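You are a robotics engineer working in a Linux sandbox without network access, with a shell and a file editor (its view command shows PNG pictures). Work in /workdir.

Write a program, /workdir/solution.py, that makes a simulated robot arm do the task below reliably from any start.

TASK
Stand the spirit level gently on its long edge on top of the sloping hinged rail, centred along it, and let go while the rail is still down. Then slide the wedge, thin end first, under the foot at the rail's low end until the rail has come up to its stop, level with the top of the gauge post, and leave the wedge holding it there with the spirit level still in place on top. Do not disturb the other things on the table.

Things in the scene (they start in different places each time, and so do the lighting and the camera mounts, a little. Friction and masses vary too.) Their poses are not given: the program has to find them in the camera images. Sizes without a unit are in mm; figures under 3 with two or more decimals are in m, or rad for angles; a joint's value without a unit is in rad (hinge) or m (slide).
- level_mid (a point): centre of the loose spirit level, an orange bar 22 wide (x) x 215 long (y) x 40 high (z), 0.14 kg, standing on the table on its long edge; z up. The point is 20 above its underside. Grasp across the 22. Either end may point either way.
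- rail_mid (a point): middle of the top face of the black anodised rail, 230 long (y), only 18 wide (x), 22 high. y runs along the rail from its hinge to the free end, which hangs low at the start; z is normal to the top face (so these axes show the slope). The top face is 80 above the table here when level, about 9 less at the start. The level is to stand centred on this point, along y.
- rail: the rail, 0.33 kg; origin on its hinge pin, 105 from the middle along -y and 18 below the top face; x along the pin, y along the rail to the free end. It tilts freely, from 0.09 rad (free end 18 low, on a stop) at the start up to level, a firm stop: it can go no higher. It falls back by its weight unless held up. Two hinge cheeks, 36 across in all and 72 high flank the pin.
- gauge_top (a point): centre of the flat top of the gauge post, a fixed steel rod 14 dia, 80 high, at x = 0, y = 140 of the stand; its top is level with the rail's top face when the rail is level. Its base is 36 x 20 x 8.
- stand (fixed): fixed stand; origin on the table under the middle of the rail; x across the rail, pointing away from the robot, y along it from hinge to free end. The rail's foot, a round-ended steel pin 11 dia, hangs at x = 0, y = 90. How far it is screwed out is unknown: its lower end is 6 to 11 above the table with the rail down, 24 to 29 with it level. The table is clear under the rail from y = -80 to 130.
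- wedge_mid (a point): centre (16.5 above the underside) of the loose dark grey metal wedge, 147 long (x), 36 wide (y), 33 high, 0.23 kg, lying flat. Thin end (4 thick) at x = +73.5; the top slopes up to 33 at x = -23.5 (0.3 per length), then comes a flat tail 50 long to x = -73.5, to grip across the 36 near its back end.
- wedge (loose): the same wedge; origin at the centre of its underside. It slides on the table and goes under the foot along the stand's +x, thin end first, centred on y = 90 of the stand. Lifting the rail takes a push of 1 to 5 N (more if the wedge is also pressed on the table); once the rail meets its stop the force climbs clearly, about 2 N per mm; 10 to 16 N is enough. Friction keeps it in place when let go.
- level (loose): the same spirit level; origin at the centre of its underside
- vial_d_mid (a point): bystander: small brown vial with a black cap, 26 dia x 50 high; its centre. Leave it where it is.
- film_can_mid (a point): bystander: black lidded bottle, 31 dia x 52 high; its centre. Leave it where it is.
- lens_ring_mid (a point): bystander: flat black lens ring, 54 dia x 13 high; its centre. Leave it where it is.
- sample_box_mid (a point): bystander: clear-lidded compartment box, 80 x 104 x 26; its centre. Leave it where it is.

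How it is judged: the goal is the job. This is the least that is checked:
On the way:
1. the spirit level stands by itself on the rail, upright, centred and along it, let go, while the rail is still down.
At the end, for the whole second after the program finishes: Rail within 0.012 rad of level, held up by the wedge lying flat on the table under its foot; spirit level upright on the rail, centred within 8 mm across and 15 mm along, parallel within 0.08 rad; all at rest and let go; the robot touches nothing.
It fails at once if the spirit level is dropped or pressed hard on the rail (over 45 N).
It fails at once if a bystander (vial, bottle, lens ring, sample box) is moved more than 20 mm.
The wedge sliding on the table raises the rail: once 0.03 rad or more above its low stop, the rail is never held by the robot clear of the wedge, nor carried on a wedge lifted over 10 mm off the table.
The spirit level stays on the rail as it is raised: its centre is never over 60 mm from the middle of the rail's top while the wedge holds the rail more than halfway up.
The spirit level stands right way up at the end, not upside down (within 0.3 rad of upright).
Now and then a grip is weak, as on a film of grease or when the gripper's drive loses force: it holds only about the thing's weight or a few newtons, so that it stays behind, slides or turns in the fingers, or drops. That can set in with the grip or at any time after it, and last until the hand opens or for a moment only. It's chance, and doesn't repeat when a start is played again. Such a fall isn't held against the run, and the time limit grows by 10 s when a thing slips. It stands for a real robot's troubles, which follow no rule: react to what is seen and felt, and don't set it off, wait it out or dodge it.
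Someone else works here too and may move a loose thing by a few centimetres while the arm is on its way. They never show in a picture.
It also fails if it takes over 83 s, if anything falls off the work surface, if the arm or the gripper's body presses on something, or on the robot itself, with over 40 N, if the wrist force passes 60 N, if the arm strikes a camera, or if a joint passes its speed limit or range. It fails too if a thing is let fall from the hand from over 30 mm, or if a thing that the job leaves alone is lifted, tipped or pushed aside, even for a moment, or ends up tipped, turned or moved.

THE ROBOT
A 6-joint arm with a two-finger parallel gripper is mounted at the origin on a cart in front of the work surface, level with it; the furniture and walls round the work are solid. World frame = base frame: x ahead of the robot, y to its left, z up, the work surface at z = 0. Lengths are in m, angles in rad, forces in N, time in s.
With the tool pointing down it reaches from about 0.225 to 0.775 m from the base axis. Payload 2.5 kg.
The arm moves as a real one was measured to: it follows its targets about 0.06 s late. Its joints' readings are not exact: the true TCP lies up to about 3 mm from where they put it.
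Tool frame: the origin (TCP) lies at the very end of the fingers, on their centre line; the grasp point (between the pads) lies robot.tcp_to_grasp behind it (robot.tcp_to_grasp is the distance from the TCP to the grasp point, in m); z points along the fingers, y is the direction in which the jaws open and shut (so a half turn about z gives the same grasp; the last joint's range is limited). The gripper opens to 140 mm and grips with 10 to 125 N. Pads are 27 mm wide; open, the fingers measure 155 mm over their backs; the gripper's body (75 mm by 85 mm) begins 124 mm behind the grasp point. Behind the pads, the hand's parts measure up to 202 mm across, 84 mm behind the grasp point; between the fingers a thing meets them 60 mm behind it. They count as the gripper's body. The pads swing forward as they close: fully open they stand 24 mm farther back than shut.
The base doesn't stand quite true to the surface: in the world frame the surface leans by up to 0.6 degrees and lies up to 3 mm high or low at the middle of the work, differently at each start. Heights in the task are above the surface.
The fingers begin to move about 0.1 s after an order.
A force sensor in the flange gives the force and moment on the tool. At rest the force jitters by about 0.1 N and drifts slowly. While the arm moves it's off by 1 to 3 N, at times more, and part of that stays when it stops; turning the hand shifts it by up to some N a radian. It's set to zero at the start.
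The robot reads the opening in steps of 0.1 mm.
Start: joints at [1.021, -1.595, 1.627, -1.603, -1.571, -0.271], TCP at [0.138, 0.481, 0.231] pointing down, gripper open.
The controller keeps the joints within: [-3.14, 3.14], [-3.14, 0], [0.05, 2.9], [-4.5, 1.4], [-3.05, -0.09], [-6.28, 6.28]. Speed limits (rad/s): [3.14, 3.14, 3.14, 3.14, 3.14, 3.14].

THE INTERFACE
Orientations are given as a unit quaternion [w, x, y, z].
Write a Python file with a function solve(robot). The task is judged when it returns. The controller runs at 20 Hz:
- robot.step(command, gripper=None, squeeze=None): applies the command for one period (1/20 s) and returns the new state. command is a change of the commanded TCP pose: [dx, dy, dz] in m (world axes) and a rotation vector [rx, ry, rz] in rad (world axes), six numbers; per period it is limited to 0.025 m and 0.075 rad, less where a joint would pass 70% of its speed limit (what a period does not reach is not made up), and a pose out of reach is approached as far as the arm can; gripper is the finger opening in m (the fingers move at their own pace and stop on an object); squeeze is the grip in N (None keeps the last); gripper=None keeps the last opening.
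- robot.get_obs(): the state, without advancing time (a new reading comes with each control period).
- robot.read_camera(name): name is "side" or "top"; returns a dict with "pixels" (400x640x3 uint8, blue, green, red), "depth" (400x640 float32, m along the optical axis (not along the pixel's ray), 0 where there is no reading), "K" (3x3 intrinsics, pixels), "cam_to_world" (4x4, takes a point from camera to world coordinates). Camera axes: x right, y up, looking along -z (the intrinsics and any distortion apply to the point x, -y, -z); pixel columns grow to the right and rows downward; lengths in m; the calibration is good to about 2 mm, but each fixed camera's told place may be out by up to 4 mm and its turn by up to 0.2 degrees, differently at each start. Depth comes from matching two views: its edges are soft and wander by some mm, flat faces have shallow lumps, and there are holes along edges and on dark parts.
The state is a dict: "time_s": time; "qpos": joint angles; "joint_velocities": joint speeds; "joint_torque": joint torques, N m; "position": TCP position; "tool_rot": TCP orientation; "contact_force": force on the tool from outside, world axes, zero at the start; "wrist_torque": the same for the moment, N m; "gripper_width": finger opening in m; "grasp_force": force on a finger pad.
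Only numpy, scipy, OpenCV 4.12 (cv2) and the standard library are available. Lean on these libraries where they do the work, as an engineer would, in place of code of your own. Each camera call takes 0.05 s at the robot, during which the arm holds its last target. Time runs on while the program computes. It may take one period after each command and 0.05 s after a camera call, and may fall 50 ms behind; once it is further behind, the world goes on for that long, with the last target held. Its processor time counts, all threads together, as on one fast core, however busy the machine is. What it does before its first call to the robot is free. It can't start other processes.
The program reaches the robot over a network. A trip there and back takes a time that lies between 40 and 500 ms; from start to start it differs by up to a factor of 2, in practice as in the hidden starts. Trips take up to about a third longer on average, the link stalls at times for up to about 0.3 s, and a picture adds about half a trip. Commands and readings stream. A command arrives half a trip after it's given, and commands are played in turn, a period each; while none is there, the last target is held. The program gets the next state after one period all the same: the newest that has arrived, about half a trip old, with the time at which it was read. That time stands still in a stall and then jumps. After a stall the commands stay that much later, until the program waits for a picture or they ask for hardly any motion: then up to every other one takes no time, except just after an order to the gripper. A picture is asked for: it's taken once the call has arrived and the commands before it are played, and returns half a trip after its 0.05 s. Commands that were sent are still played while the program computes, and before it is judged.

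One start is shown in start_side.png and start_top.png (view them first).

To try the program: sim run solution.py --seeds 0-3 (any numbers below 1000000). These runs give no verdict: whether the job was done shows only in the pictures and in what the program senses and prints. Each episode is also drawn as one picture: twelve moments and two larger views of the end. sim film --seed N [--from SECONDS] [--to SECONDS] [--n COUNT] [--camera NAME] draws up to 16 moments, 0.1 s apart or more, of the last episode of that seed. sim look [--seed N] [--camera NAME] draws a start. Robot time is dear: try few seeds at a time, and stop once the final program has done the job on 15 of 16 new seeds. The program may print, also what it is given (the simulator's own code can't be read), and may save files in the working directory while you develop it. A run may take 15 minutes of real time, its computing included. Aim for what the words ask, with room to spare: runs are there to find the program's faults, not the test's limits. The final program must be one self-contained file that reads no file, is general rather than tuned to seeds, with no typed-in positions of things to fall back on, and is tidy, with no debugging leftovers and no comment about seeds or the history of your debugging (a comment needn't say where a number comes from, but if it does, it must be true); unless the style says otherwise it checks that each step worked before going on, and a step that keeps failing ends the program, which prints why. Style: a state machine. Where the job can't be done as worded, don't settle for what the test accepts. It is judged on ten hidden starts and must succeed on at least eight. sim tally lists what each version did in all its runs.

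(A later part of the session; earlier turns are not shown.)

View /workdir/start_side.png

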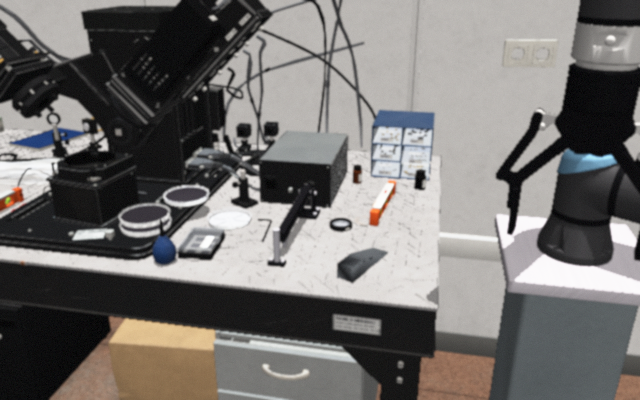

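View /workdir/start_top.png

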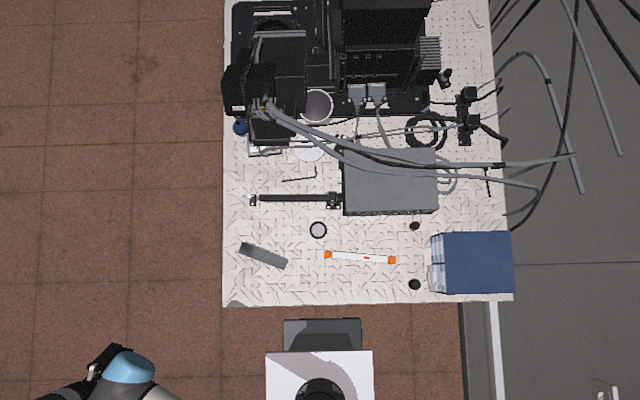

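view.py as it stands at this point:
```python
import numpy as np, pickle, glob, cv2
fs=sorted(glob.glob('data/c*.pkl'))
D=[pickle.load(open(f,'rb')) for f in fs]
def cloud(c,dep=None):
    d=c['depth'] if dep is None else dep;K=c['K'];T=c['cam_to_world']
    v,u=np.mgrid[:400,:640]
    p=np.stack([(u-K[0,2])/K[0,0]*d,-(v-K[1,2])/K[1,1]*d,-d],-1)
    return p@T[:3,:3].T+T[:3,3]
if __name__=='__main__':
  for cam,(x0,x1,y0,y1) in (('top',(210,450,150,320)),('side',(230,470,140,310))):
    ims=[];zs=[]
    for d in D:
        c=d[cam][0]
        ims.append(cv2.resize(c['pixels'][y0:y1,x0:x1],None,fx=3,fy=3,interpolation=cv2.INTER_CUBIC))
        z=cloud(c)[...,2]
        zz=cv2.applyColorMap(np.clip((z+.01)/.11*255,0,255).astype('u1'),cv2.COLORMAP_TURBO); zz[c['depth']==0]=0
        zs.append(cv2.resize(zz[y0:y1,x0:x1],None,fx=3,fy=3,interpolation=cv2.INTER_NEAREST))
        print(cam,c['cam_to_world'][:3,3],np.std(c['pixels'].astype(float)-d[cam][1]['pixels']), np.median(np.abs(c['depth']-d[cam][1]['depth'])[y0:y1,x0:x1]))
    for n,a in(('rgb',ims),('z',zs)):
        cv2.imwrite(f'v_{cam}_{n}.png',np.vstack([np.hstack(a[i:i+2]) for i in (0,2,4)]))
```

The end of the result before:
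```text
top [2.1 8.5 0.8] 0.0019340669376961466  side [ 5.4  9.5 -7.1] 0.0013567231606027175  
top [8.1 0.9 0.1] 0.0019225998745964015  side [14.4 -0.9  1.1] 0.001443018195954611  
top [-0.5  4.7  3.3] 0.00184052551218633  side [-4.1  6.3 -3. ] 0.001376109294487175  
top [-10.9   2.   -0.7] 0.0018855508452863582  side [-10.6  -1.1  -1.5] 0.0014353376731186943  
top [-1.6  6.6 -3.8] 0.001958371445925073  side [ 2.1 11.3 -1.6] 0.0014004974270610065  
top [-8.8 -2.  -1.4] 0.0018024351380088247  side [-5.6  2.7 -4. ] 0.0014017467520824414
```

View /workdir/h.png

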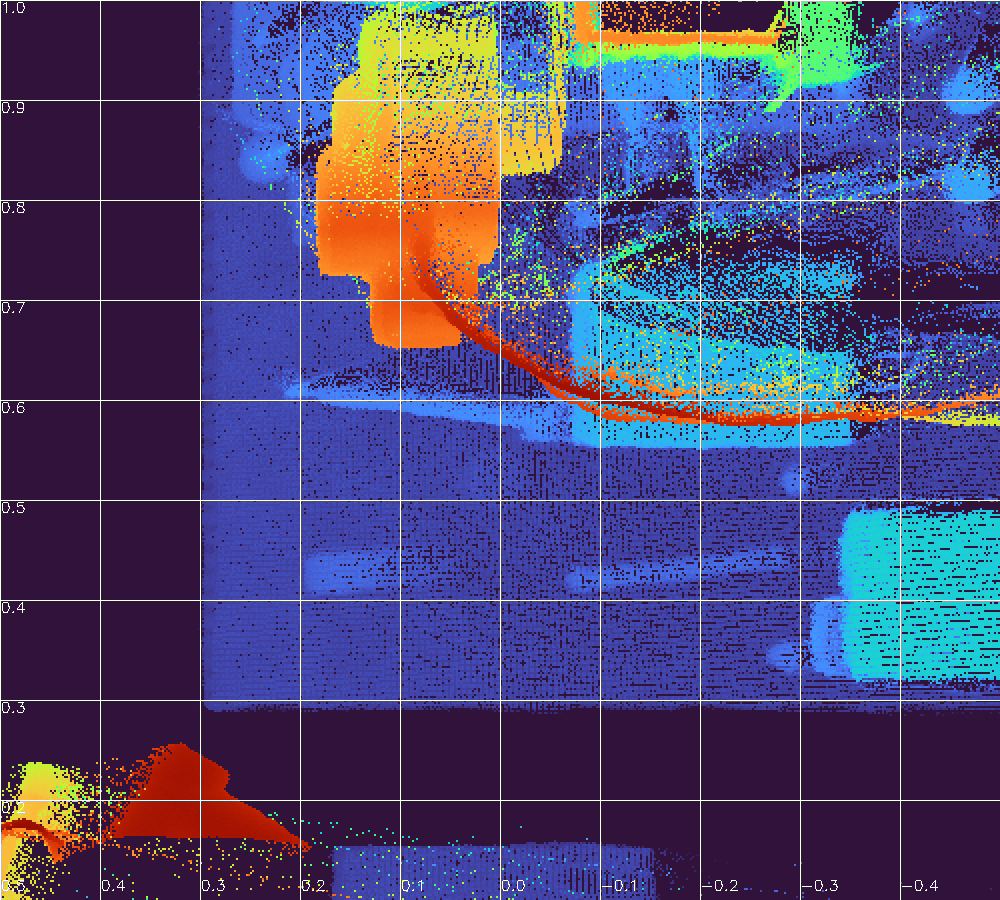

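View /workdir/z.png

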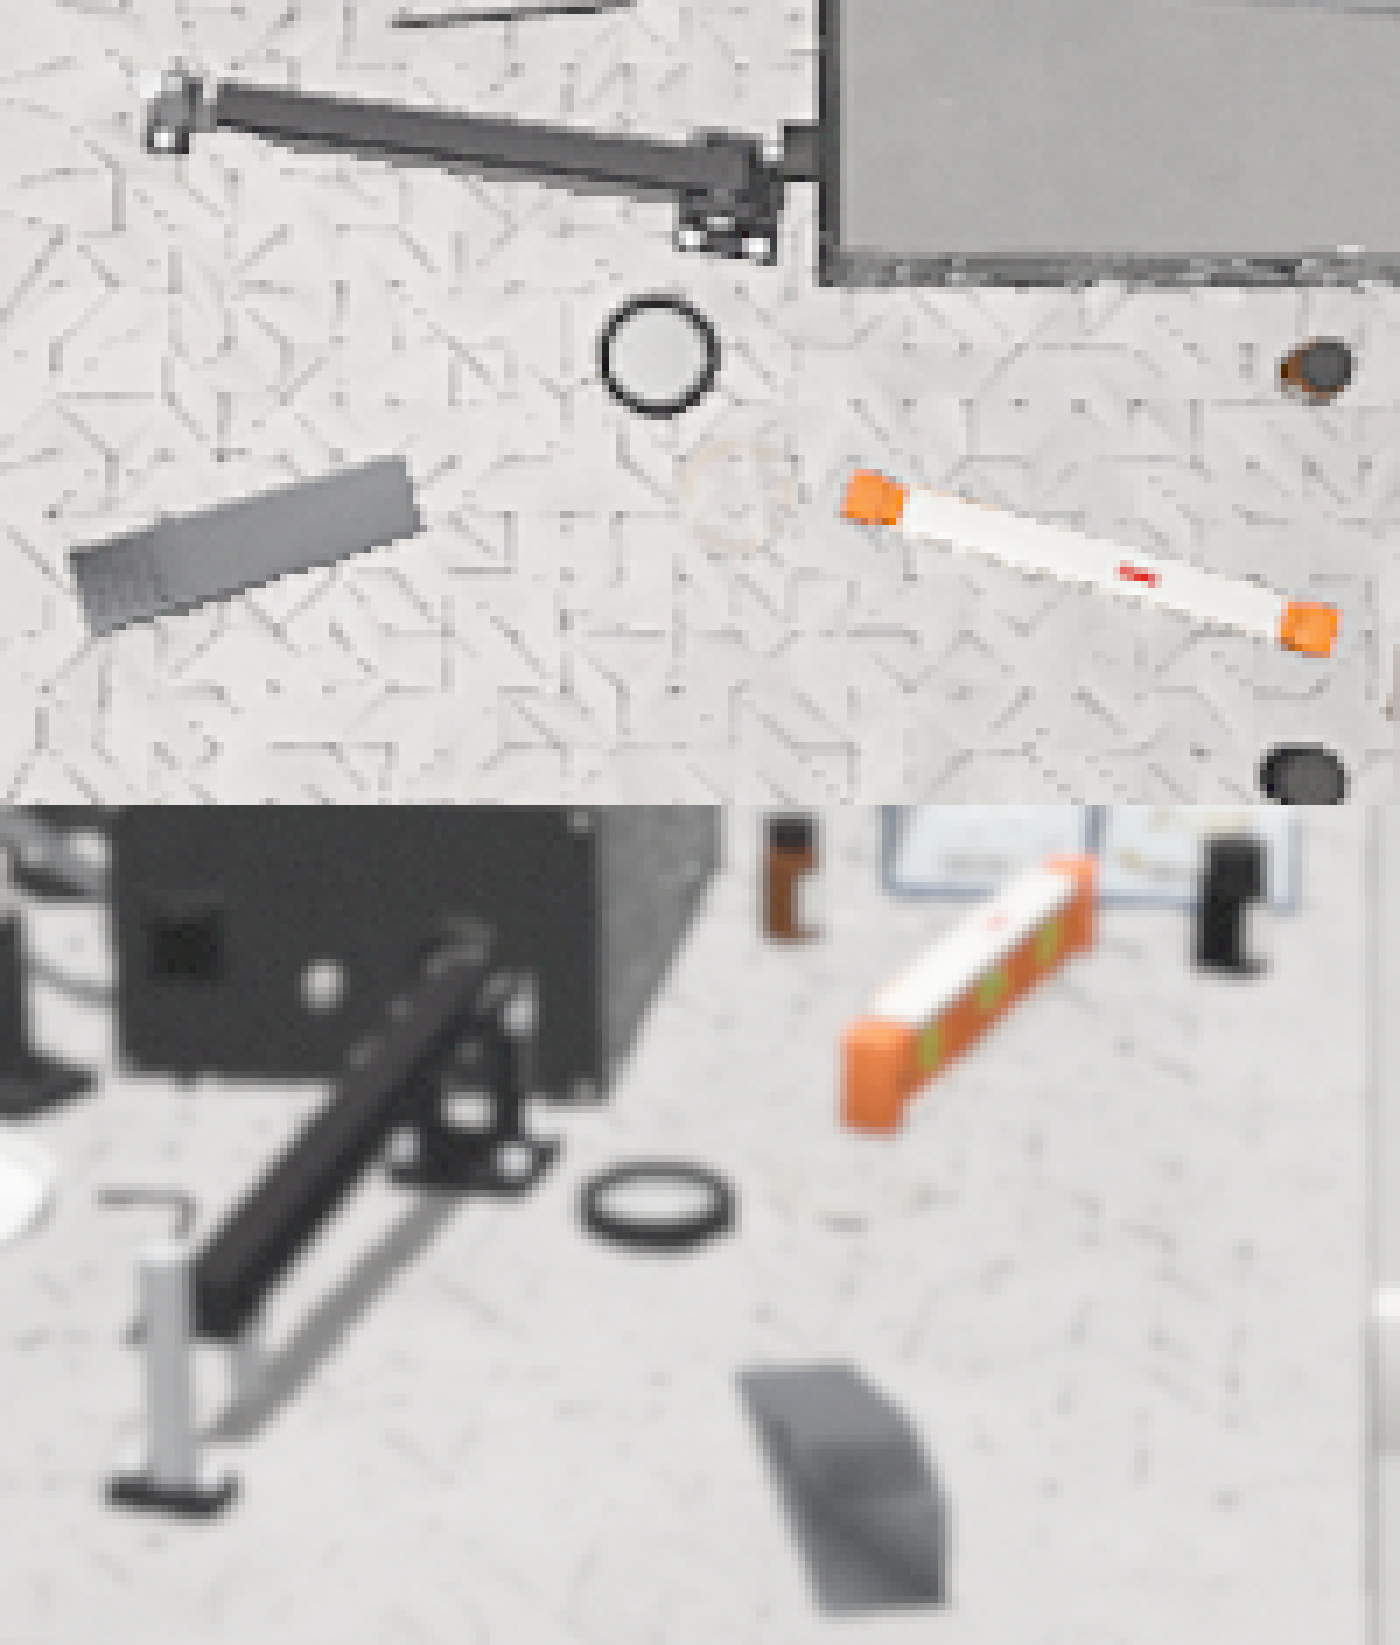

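```bash
cd /workdir; cat > v3.py <<'E'
from view import *
ims=[]
for d in D[:1]:
  P=np.vstack([cloud(d[cam][0],np.median([c['depth'] for c in d[cam]],0)).reshape(-1,3) for cam in d])
  for (a,b,c,lo,hi,a0) in ((0,2,1,-.25,.25,.3),(1,2,0,.5,.72,-.4)):
    im=np.zeros((700,700,3),'u1')
    Q=P[(P[:,c]>lo)&(P[:,c]<hi)]
    col=cv2.applyColorMap(((Q[:,c]-lo)/(hi-lo)*255).astype('u1')[:,None],cv2.COLORMAP_TURBO)[:,0]
    for q,k in zip(Q,col): cv2.circle(im,(int((q[a]-a0)*1000),int(680-q[b]*1000)),1,tuple(map(int,k)),-1)
    for k in range(7):
        cv2.line(im,(0,680-k*100),(700,680-k*100),(90,90,90));cv2.putText(im,'%.1f'%(k*.1),(0,680-k*100),0,.5,(255,255,255))
        cv2.line(im,(k*100,0),(k*100,700),(90,90,90));cv2.putText(im,'%.1f'%(a0+k*.1),(k*100,695),0,.5,(255,255,255))
    ims.append(im)
cv2.imwrite('h.png',np.hstack(ims))
E
python3 v3.py; sim look --seed 1 --camera bogus; sim look --seed 1
```

View /workdir/h.png

```text
picture: /workdir/pics/look_2.png
refused: cameras: side, top
```

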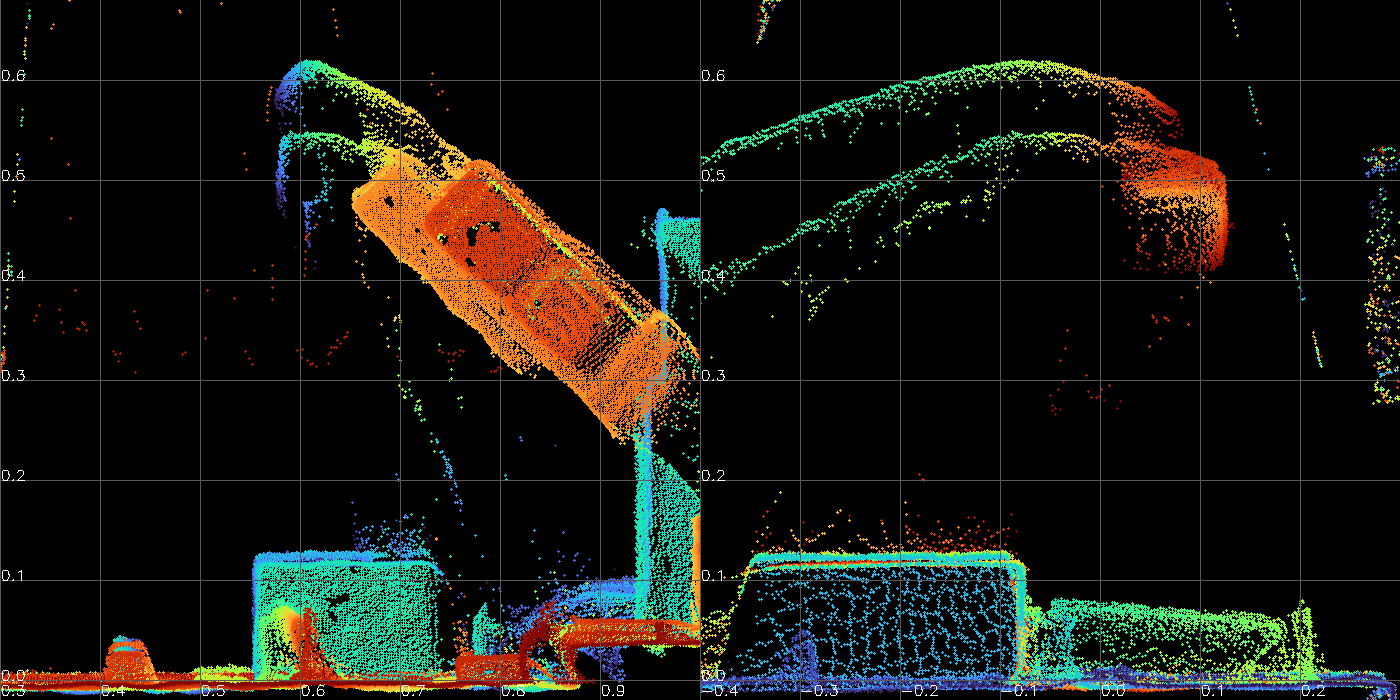

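```bash
cd /workdir; cat > per.py <<'E'
import cv2
import numpy as np
from scipy.optimize import least_squares
from scipy.spatial import ConvexHull
from scipy.spatial.transform import Rotation
from scipy.special import expit

cv2.setNumThreads(1)

WORK_MIN = np.array([0.28, -0.36])      # the part of the table that is searched
WORK_MAX = np.array([0.72, 0.32])
CELL = 0.004
RAIL_SLOPE = 0.09


def pose(xyz=(0, 0, 0), rotvec=(0, 0, 0)):
    T = np.eye(4)
    T[:3, :3] = cv2.Rodrigues(np.array(rotvec, float))[0]
    T[:3, 3] = xyz
    return T


def flat_pose(x, y, yaw, z=0.0):
    return pose((x, y, z), (0, 0, yaw))


def apply(T, points):
    return np.asarray(points) @ T[:3, :3].T + T[:3, 3]


def between(A, B):
    """Pose B in the frame A."""
    return np.linalg.solve(A, B)


def rotvec_of(T):
    return Rotation.from_matrix(T[:3, :3]).as_rotvec()


def box(xs, ys, zs):
    return np.array([(x, y, z) for x in xs for y in ys for z in zs], float)


def rail_top(stand, slope):
    """Frame at the middle of the rail's top face."""
    return stand @ pose((0, -0.105, 0.062), (-slope, 0, 0)) @ pose((0, 0.105, 0.018))


class Solid:
    """A convex part."""

    def __init__(self, corners):
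        self.corners = corners
        self.planes = np.unique(ConvexHull(corners).equations.round(7), axis=0)

    def cast(self, origins, directions):
        """Where rays enter and leave the part; they miss it if they leave first."""
        normals, offsets = self.planes[:, :3], self.planes[:, 3]
        rate = directions @ normals.T
        t = -(origins @ normals.T + offsets) / np.where(np.abs(rate) < 1e-9, 1e-9, rate)
        entering = rate <= -1e-9
        return np.where(entering, t, -np.inf).max(-1), np.where(entering, np.inf, t).min(-1)


class Model:
    def __init__(self, parts, tone, blank=None):
        self.parts = [Solid(p) for p in parts]
        self.corners = np.vstack(parts)
        self.tone = tone
        self.blank = blank


LEVEL = Model([box((-.011, .011), (-.1075, .1075), (0, .04))], "orange",
              blank=box((-.0125, .0125), (-.085, .085), (.04,)))
WEDGE = Model([np.array([(x, y, z) for y in (-.018, .018) for x, z in
                         ((.0735, 0), (.0735, .004), (-.0235, .033), (-.0735, .033), (-.0735, 0))])], "grey")
STAND = Model([apply(rail_top(np.eye(4), RAIL_SLOPE), box((-.009, .009), (-.115, .115), (-.022, 0))),
               box((-.018, .018), (-.120, -.090), (0, .072))], "black")


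class View:
    """One picture, with its camera placed in the table frame."""

    def __init__(self, shot, correction):
        self.K, self.depth, self.pixels = shot["K"], shot["depth"], shot["pixels"]
        self.T = correction @ shot["cam_to_world"]
        self.origin = self.T[:3, 3]
        corners = self.project(box(*zip(WORK_MIN, WORK_MAX), (0, .2)))
        self.window = self.pixels_round(corners, 0)

    def project(self, points):
        p = (points - self.origin) @ self.T[:3, :3] * (1, -1, -1)
        return (p / p[:, 2:] @ self.K.T)[:, :2]

    def pixels_round(self, outline, margin):
        """Columns and rows of the pixels within a margin of the outline's hull."""
        mask = np.zeros(self.depth.shape, np.uint8)
        hull = cv2.convexHull(outline.round().astype(np.int32))
        cv2.fillConvexPoly(mask, hull, 1)
        cv2.polylines(mask, [hull], True, 1, 2 * margin + 1)
        v, u = np.nonzero(mask)
        return u, v

    def rays(self, u, v):
        x, y = (u - self.K[0, 2]) / self.K[0, 0], (v - self.K[1, 2]) / self.K[1, 1]
        return np.stack([x, -y, -np.ones_like(x)], -1) @ self.T[:3, :3].T

    def cloud(self):
        """Points over the work area and their colours."""
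        u, v = self.window
        points = self.origin + self.rays(u, v) * self.depth[v, u, None]
        keep = (self.depth[v, u] > 0) & np.all((points[:, :2] > WORK_MIN) & (points[:, :2] < WORK_MAX), 1)
        return points[keep], self.pixels[v[keep], u[keep]].astype(float)

    def tone(self, name, colours):
        """How much each colour looks like the named material, from 0 to 1."""
        if name == "orange":
            return np.clip((colours[:, 2] - colours[:, 1] - 25) / 75, 0, 1)
        grey = colours.mean(1)
        table = np.percentile(grey, 85)
        light, dark = (0.9, 0.6) if name == "grey" else (0.7, 0.3)
        return np.clip((light - grey / table) / (light - dark), 0, 1)


def table_frame(shot):
    """Pose of the table's plane as this camera has it."""
    points = View(shot, np.eye(4)).cloud()[0][::3]
    points = points[np.abs(points[:, 2]) < 0.02]
    middle = (WORK_MIN + WORK_MAX) / 2
    A = np.c_[points[:, :2] - middle, np.ones(len(points))]
    sx, sy, z = least_squares(lambda p: A @ p - points[:, 2], np.zeros(3), jac=lambda p: A.copy(),
                              loss="cauchy", f_scale=0.002).x
    return pose((*middle, z), (sy, -sx, 0)) @ pose((*-middle, 0))


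def height_map(view):
    points = view.cloud()[0]
    points = points[(points[:, 2] > -0.02) & (points[:, 2] < 0.25)]
    shape = np.ceil((WORK_MAX - WORK_MIN) / CELL).astype(int) + 1
    heights = np.full(shape, np.nan, np.float32)
    np.fmax.at(heights, tuple(((points[:, :2] - WORK_MIN) / CELL).round().astype(int).T), points[:, 2])
    return heights


def search(model, heights, yaws):
    """Best match of the model, with bare table round it, in a height map."""
    margin = 0.016
    n = int((np.linalg.norm(model.corners[:, :2], axis=1).max() + margin) / CELL) + 1
    grid = np.stack([*np.mgrid[-n:n + 1, -n:n + 1] * CELL, np.ones((2 * n + 1,) * 2)], -1)
    shape = np.zeros(grid.shape[:2], np.float32)
    for part in model.parts:
        enter, leave = part.cast(grid, np.array([0, 0, -1.0]))
        shape = np.maximum(shape, np.where(enter < leave, 1 - enter, 0), dtype=np.float32)
    reach = 2 * int(margin / CELL) + 1
    support = cv2.dilate(np.float32(shape > 0), np.ones((reach, reach)))
    known = np.float32(np.isfinite(heights))
    z = np.clip(np.nan_to_num(heights), 0, 0.1)
    best = (-np.inf, None)
    for yaw in yaws:
        turn = cv2.getRotationMatrix2D((n, n), np.degrees(yaw), 1)
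        t, m = (cv2.warpAffine(a, turn, a.shape) for a in (shape, support))
        zt, zz, tt = (cv2.filter2D(a, -1, k, borderType=cv2.BORDER_CONSTANT)
                      for a, k in ((z, t), (z * z, m), (known, t * t)))
        score = 2 * zt / (zz + tt + 0.1 * (t * t).sum())
        cell = np.unravel_index(score.argmax(), score.shape)
        if score[cell] > best[0]:
            best = (score[cell], flat_pose(*(WORK_MIN + CELL * np.array(cell)), yaw))
    return best


def coverage(outline, pixels, blur):
    """Share of each pixel inside the outline's convex hull."""
    hull = outline[cv2.convexHull(np.float32(outline), returnPoints=False)[:, 0]]
    edges = np.roll(hull, -1, 0) - hull
    inward = edges[:, ::-1] * (-1, 1) / (np.linalg.norm(edges, axis=1, keepdims=True) + 1e-9)
    return expit((inward @ pixels.T - (inward * hull).sum(1)[:, None]).min(0) / blur)


class Patch:
    """The pixels of one view round a model's expected place, less those that other things hide."""

    def __init__(self, view, model, T, margin, hidden_by=()):
        self.view, self.model = view, model
        u, v = view.pixels_round(view.project(apply(T, model.corners)), margin)
        rays, depth = view.rays(u, v), view.depth[v, u]
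        tone = view.tone(model.tone, view.pixels[v, u].astype(float))
        top = apply(T, model.corners)[:, 2].max()
        foreign = np.zeros(view.depth.shape, np.uint8)
        foreign[v, u] = (depth > 0) & (view.origin[2] + rays[:, 2] * depth > top + 0.025) \
            & (depth < self.model_depth(T, rays) - 0.03)
        for corners in hidden_by:
            cv2.fillConvexPoly(foreign, cv2.convexHull(view.project(corners).round().astype(np.int32)), 1)
        keep = cv2.dilate(foreign, np.ones((5, 5)))[v, u] == 0
        self.uv, self.rays, self.depth, self.tone = np.c_[u, v][keep].astype(float), rays[keep], depth[keep], tone[keep]
        self.inner = (self.depth > 0) & (self.silhouette(T, 0.5) > 0.95)

    def silhouette(self, T, blur):
        return np.max([coverage(self.view.project(apply(T, part.corners)), self.uv, blur)
                       for part in self.model.parts], 0)

    def expected_tone(self, T, blur):
        tone = self.silhouette(T, blur)
        if self.model.blank is not None and (self.view.origin - T[:3, 3]) @ T[:3, 2] > 0.05:
            tone = tone * (1 - coverage(self.view.project(apply(T, self.model.blank)), self.uv, blur))
        return tone

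    def model_depth(self, T, rays):
        return self.model.parts[0].cast((self.view.origin - T[:3, 3]) @ T[:3, :3], rays @ T[:3, :3])[0]

    def residuals(self, T, blur):
        depth_error = self.model_depth(T, self.rays[self.inner]) - self.depth[self.inner]
        return np.r_[(self.expected_tone(T, blur) - self.tone) / 0.5, 0.3 * np.tanh(depth_error / 0.008)]

    def agreement(self, T):
        """Overlap and union of the expected and the seen tone, in pixels."""
        expected = self.expected_tone(T, 0.4)
        return np.minimum(expected, self.tone).sum(), np.maximum(expected, self.tone).sum()


def fit(model, T, free, views, hidden_by=()):
    """Refine a pose along the free axes of its own frame (0-2 shifts, 3-5 turns); also returns a 0-1 match."""
    scale = np.array([.003] * 3 + [.03] * 3)

    def moved(T, p):
        step = np.zeros(6)
        step[free] = p * scale[free]
        return T @ pose(step[:3], step[3:])

    for margin, blur in ((8, 1.5), (4, 0.6), (3, 0.4)):
        patches = [Patch(view, model, T, margin, hidden_by) for view in views]
        result = least_squares(lambda p: np.concatenate([c.residuals(moved(T, p), blur) for c in patches] + [0.05 * p]),
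                               np.zeros(len(free)), loss="soft_l1", xtol=1e-2, ftol=1e-4, max_nfev=12)
        T = moved(T, result.x)
    overlap, union = np.sum([c.agreement(T) for c in patches], 0)
    return T, overlap / (union + 10)


ON_TABLE = [0, 1, 5]


def orange_bar(views):
    """Middle, heading and length of the orange points over the work area."""
    points = np.vstack([p[(view.tone("orange", c) > 0.9) & (c[:, 2] > 130) & (p[:, 2] > -0.01)]
                        for view in views for p, c in [view.cloud()]])
    if len(points) < 30:
        return None
    dx, dy, x, y = cv2.fitLine(np.float32(points[:, :2]), cv2.DIST_HUBER, 0.01, 0.001, 0.001)[:, 0]
    axis = np.array([dx, dy]) * np.sign(dy)
    offsets = points[:, :2] - (x, y)
    near = np.abs(offsets @ (axis[1], -axis[0])) < 0.03
    low, high = np.percentile(offsets[near] @ axis, (2, 98))
    return (x, y) + axis * (low + high) / 2, np.arctan2(-axis[0], axis[1]), high - low, np.percentile(points[near, 2], 85)
E
cat > t1.py <<'E'
from per import *
import pickle,glob,time
def draw(view,items,win,s=5):
    x0,x1,y0,y1=win
    im=cv2.resize(view.pixels[y0:y1,x0:x1],None,fx=s,fy=s,interpolation=cv2.INTER_CUBIC)
    for m,T in items:
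        for c in [p.corners for p in m.parts]+([m.blank] if m.blank is not None else []):
            uv=(view.project(apply(T,c))-(x0,y0)+.5)*s-.5
            cv2.polylines(im,[cv2.convexHull(uv.round().astype('i4'))],True,(0,255,0),1)
    return im
f=lambda T:np.r_[T[:3,3]*1000,rotvec_of(T)[2]*1000].round(1)
if __name__=='__main__':
  ims=[]
  np.set_printoptions(suppress=True)
  for fn in sorted(glob.glob('data/c*.pkl')):
    d=pickle.load(open(fn,'rb')); t=time.time()
    V=[View(d[c][0],np.linalg.inv(table_frame(d[c][0]))) for c in('top','side')]
    H=height_map(V[0]); t1=time.time()
    s1,S=search(STAND,H,np.arange(-1,1,.05)); s2,W=search(WEDGE,H,np.arange(-np.pi,np.pi,.12)); t2=time.time()
    b=orange_bar(V); L=flat_pose(*b[0],b[1]); print('search',s1,s2,b[2:])
    it=[[],[]]
    for n,m,T in(('S',STAND,S),('W',WEDGE,W),('L',LEVEL,L)):
        A,a=fit(m,T,ON_TABLE,V[:1]); B,b=fit(m,A,[0,1],V[1:])
        print(n,f(T),f(A),round(a,2),f(B)-f(A),round(b,2))
        it[0].append((m,A)); it[1].append((m,B))
    print(t1-t,t2-t1,time.time()-t2)
    ims.append(np.hstack([draw(V[0],it[0],(225,425,170,290),4),draw(V[1],it[1],(245,445,170,290),4)]))
  cv2.imwrite('h.png',np.vstack(ims[:3]));cv2.imwrite('z.png',np.vstack(ims[3:]))
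E
OMP_NUM_THREADS=1 OPENBLAS_NUM_THREADS=1 python3 t1.py
cat > kin.py <<'E'
import numpy as np
def fk(q):
    T=np.diag([-1,-1,1,1.]);o=[]
    for t,d,a,al in zip(q,[.1625,0,0,.1333,.0997,.0996],[0,-.425,-.3922,0,0,0],[np.pi/2,0,0,np.pi/2,-np.pi/2,0]):
        c,s,ca,sa=np.cos(t),np.sin(t),np.cos(al),np.sin(al)
        T=T@np.array([[c,-s*ca,s*sa,a*c],[s,c*ca,-c*sa,a*s],[0,sa,ca,d],[0,0,0,1]]);o.append(T)
    return o
for T in fk([ 1.020696, -1.5945  ,  1.6272  , -1.6035  , -1.5708  , -0.271308]): print(T[:3,3])
E
python3 kin.py
```

View /workdir/h.png

```text
search 0.8696624 0.902615 (np.float64(0.21883114213796562), np.float64(0.03808267558182947))
S [ 596.   68.    0. -150.] [ 588.2   51.     0.  -126.7] 0.69 [3.4 3.5 0.  0. ] 0.64
W [  432.    116.      0.  -1461.6] [  429.1   113.9     0.  -1504.3] 0.86 [1.4 0.7 0.  0. ] 0.92
L [ 430.  -177.6    0.    97.6] [ 429.7 -179.2    0.   101. ] 0.54 [1.4 4.8 0.  0. ] 0.66
0.03775620460510254 0.361250638961792 0.145599365234375
search 0.85762477 0.9120481 (np.float64(0.22330399019423855), np.float64(0.03666306160503375))
S [580.  60.   0.  50.] [576.7  51.4   0.   20.2] 0.73 [-1.2  0.5  0.   0. ] 0.62
W [  436.    116.      0.  -1941.6] [  434.9   117.3     0.  -2000.7] 0.85 [-0.6  3.6  0.   0. ] 0.94
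L [ 422.1 -131.8    0.    53.9] [ 422.8 -136.3    0.    50.7] 0.52 [-0.7  3.1  0.   0. ] 0.61
0.025307893753051758 0.343491792678833 0.15058302879333496
search 0.8768578 0.90334386 (np.float64(0.21801983191206759), np.float64(0.03700982569314471))
S [ 612.   64.    0. -150.] [ 607.1   53.8    0.  -153. ] 0.76 [-2.7  2.5  0.   0. ] 0.65
W [  440.    168.      0.  -1341.6] [  441.3   161.5     0.  -1255. ] 0.88 [-3.7  1.2  0.   0. ] 0.95
L [ 429.4 -196.1    0.  -275.8] [ 434.1 -199.2    0.  -282. ] 0.5 [-2.2 -1.6  0.   0. ] 0.49
0.022988319396972656 0.3433725833892822 0.14275908470153809
search 0.89330214 0.9195999 (np.float64(0.21129963111163286), np.float64(0.03765645201218346))
S [600.  92.   0. 100.] [597.   91.2   0.  131.2] 0.73 [ 10.3 -62.2   0.    0. ] 0.6
W [  444.    144.      0.  -2061.6] [  440.9   144.4     0.  -2059.3] 0.86 [ 3.3 -8.9  0.   0. ] 0.92
L [ 427.9 -126.7    0.   166.6] [ 427.5 -124.9    0.   172.9] 0.55 [  0.8 -11.6   0.    0. ] 0.6
0.024882078170776367 0.3409132957458496 0.16029858589172363
search 0.8775723 0.9113362 (np.float64(0.21495177351784547), np.float64(0.03790941567340812))
S [616.  84.   0. -50.] [613.1  80.    0.  -68.3] 0.79 [0.5 0.1 0.  0. ] 0.65
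W [  432.    116.      0.  -1221.6] [  432.3   114.3     0.  -1210.2] 0.88 [ 0.8 -1.8  0.   0. ] 0.92
L [ 427.9 -167.     0.   273.6] [ 427.3 -168.8    0.   282.6] 0.54 [ 1.8 -4.   0.   0. ] 0.46
0.025389671325683594 0.3575420379638672 0.13129329681396484
search 0.8905328 0.90183336 (np.float64(0.2090278057210018), np.float64(0.03761091178915537))
S [ 620.   72.    0. -150.] [ 617.6   69.2    0.  -132.7] 0.78 [ 5.9 -9.7  0.   0. ] 0.68
W [  440.    128.      0.  -1701.6] [  440.8   123.4     0.  -1608. ] 0.88 [ 5.4 -7.1  0.   0. ] 0.94
L [ 430.8 -137.3    0.   148.3] [ 428.7 -136.7    0.   170.9] 0.53 [ 6.2 -7.7  0.   0. ] 0.51
0.024809598922729492 0.3643052577972412 0.14814496040344238
[0.     0.     0.1625]
[-0.00526595 -0.00858705  0.58738061]
[0.19965591 0.32557376 0.57455795]
[0.08602139 0.39525937 0.57455795]
[0.13814183 0.48025084 0.57455832]
[0.13814233 0.48025096 0.47495832]
```

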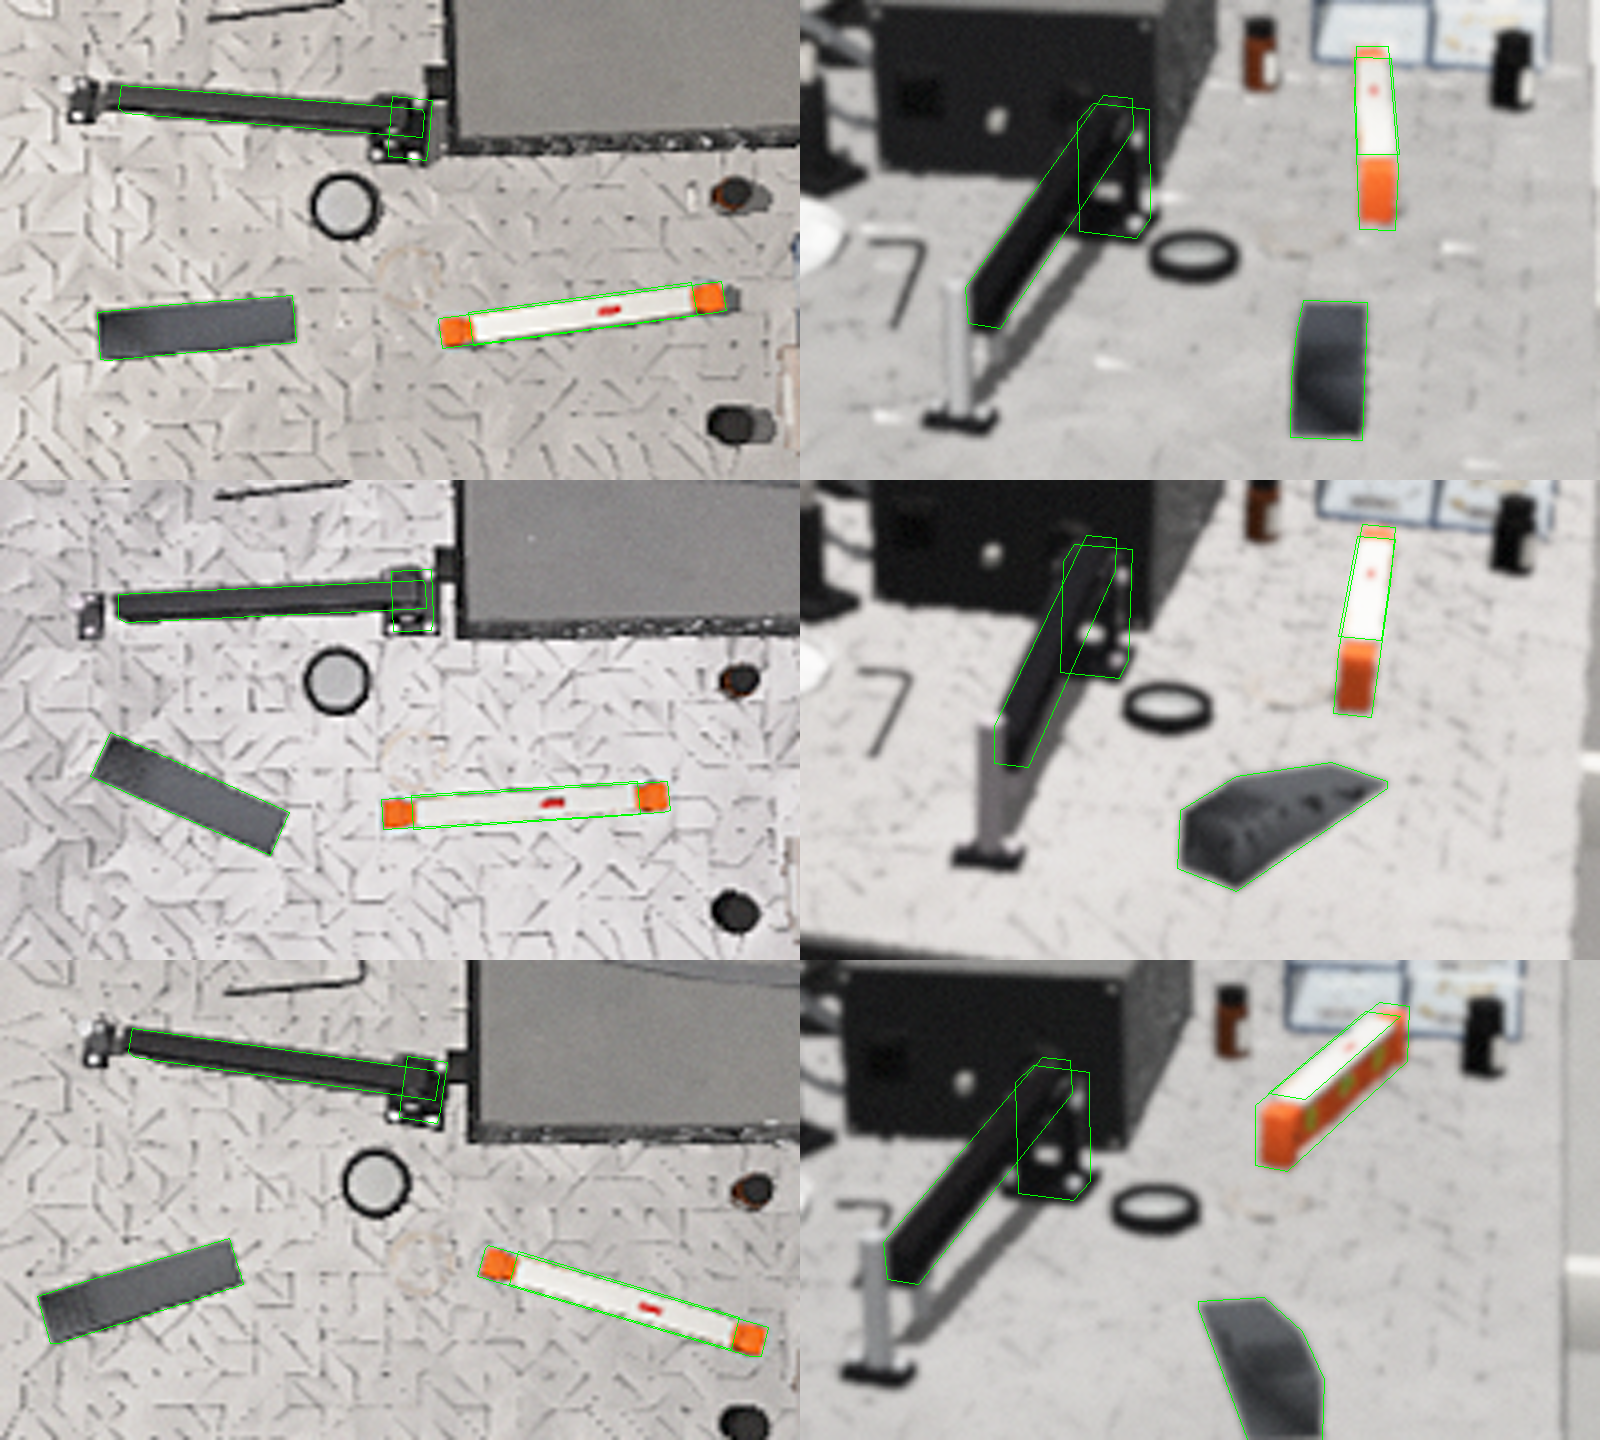

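```bash
cd /workdir; cat > t2.py <<'E'
from per import *
from view import D,cloud
from scipy.spatial import cKDTree
S=[(588,56,-127),(577,51,20),(607,54,-153),(597,91,131),(613,80,-68),(618,69,-133)]
for d,s in zip(D,S):
    P=np.vstack([cloud(d[cam][0],np.median([c['depth'] for c in d[cam]],0)).reshape(-1,3) for cam in d])
    P=P[(P[:,2]>.25)&(P[:,0]>.45)&(P[:,0]<1)&(P[:,2]<.7)&(abs(P[:,1])<.4)]
    t=cKDTree(P); P=P[t.query(P,12)[0][:,-1]<.012]; t=cKDTree(P)
    st=flat_pose(*np.array(s)/1000); o=[]
    for lean in (0,.09,.2,.3,.39,.45):
        c=[]
        for z in (.056,.08,.11,.14):
            ax=st[:3,:3]@[0,np.sin(lean),np.cos(lean)]
            p=st[:3,3]+[0,0,z]+np.linspace(.15,.365,10)[:,None]*ax
            c.append(t.query(p)[0].min()-.05)
        o.append(round(min(c)*1000))
    print(s,o,P[(P[:,1]>.05)&(P[:,1]<.12),0].min())
E
python3 t2.py
```

```text
(588, 56, -127) [16, 11, 9, 18, 35, 15] 0.6528569828459327
(577, 51, 20) [15, 14, 17, 29, 47, 62] 0.6404810503852378
(607, 54, -153) [-7, -15, -18, -2, 17, 31] 0.6469014704684541
(597, 91, 131) [5, 11, 28, 51, 48, 34] 0.6520050162639155
(613, 80, -68) [-14, -16, -3, 21, 12, -9] 0.6487907829565432
(618, 69, -133) [-16, -21, -15, 4, 27, 44] 0.6502217847961231
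```

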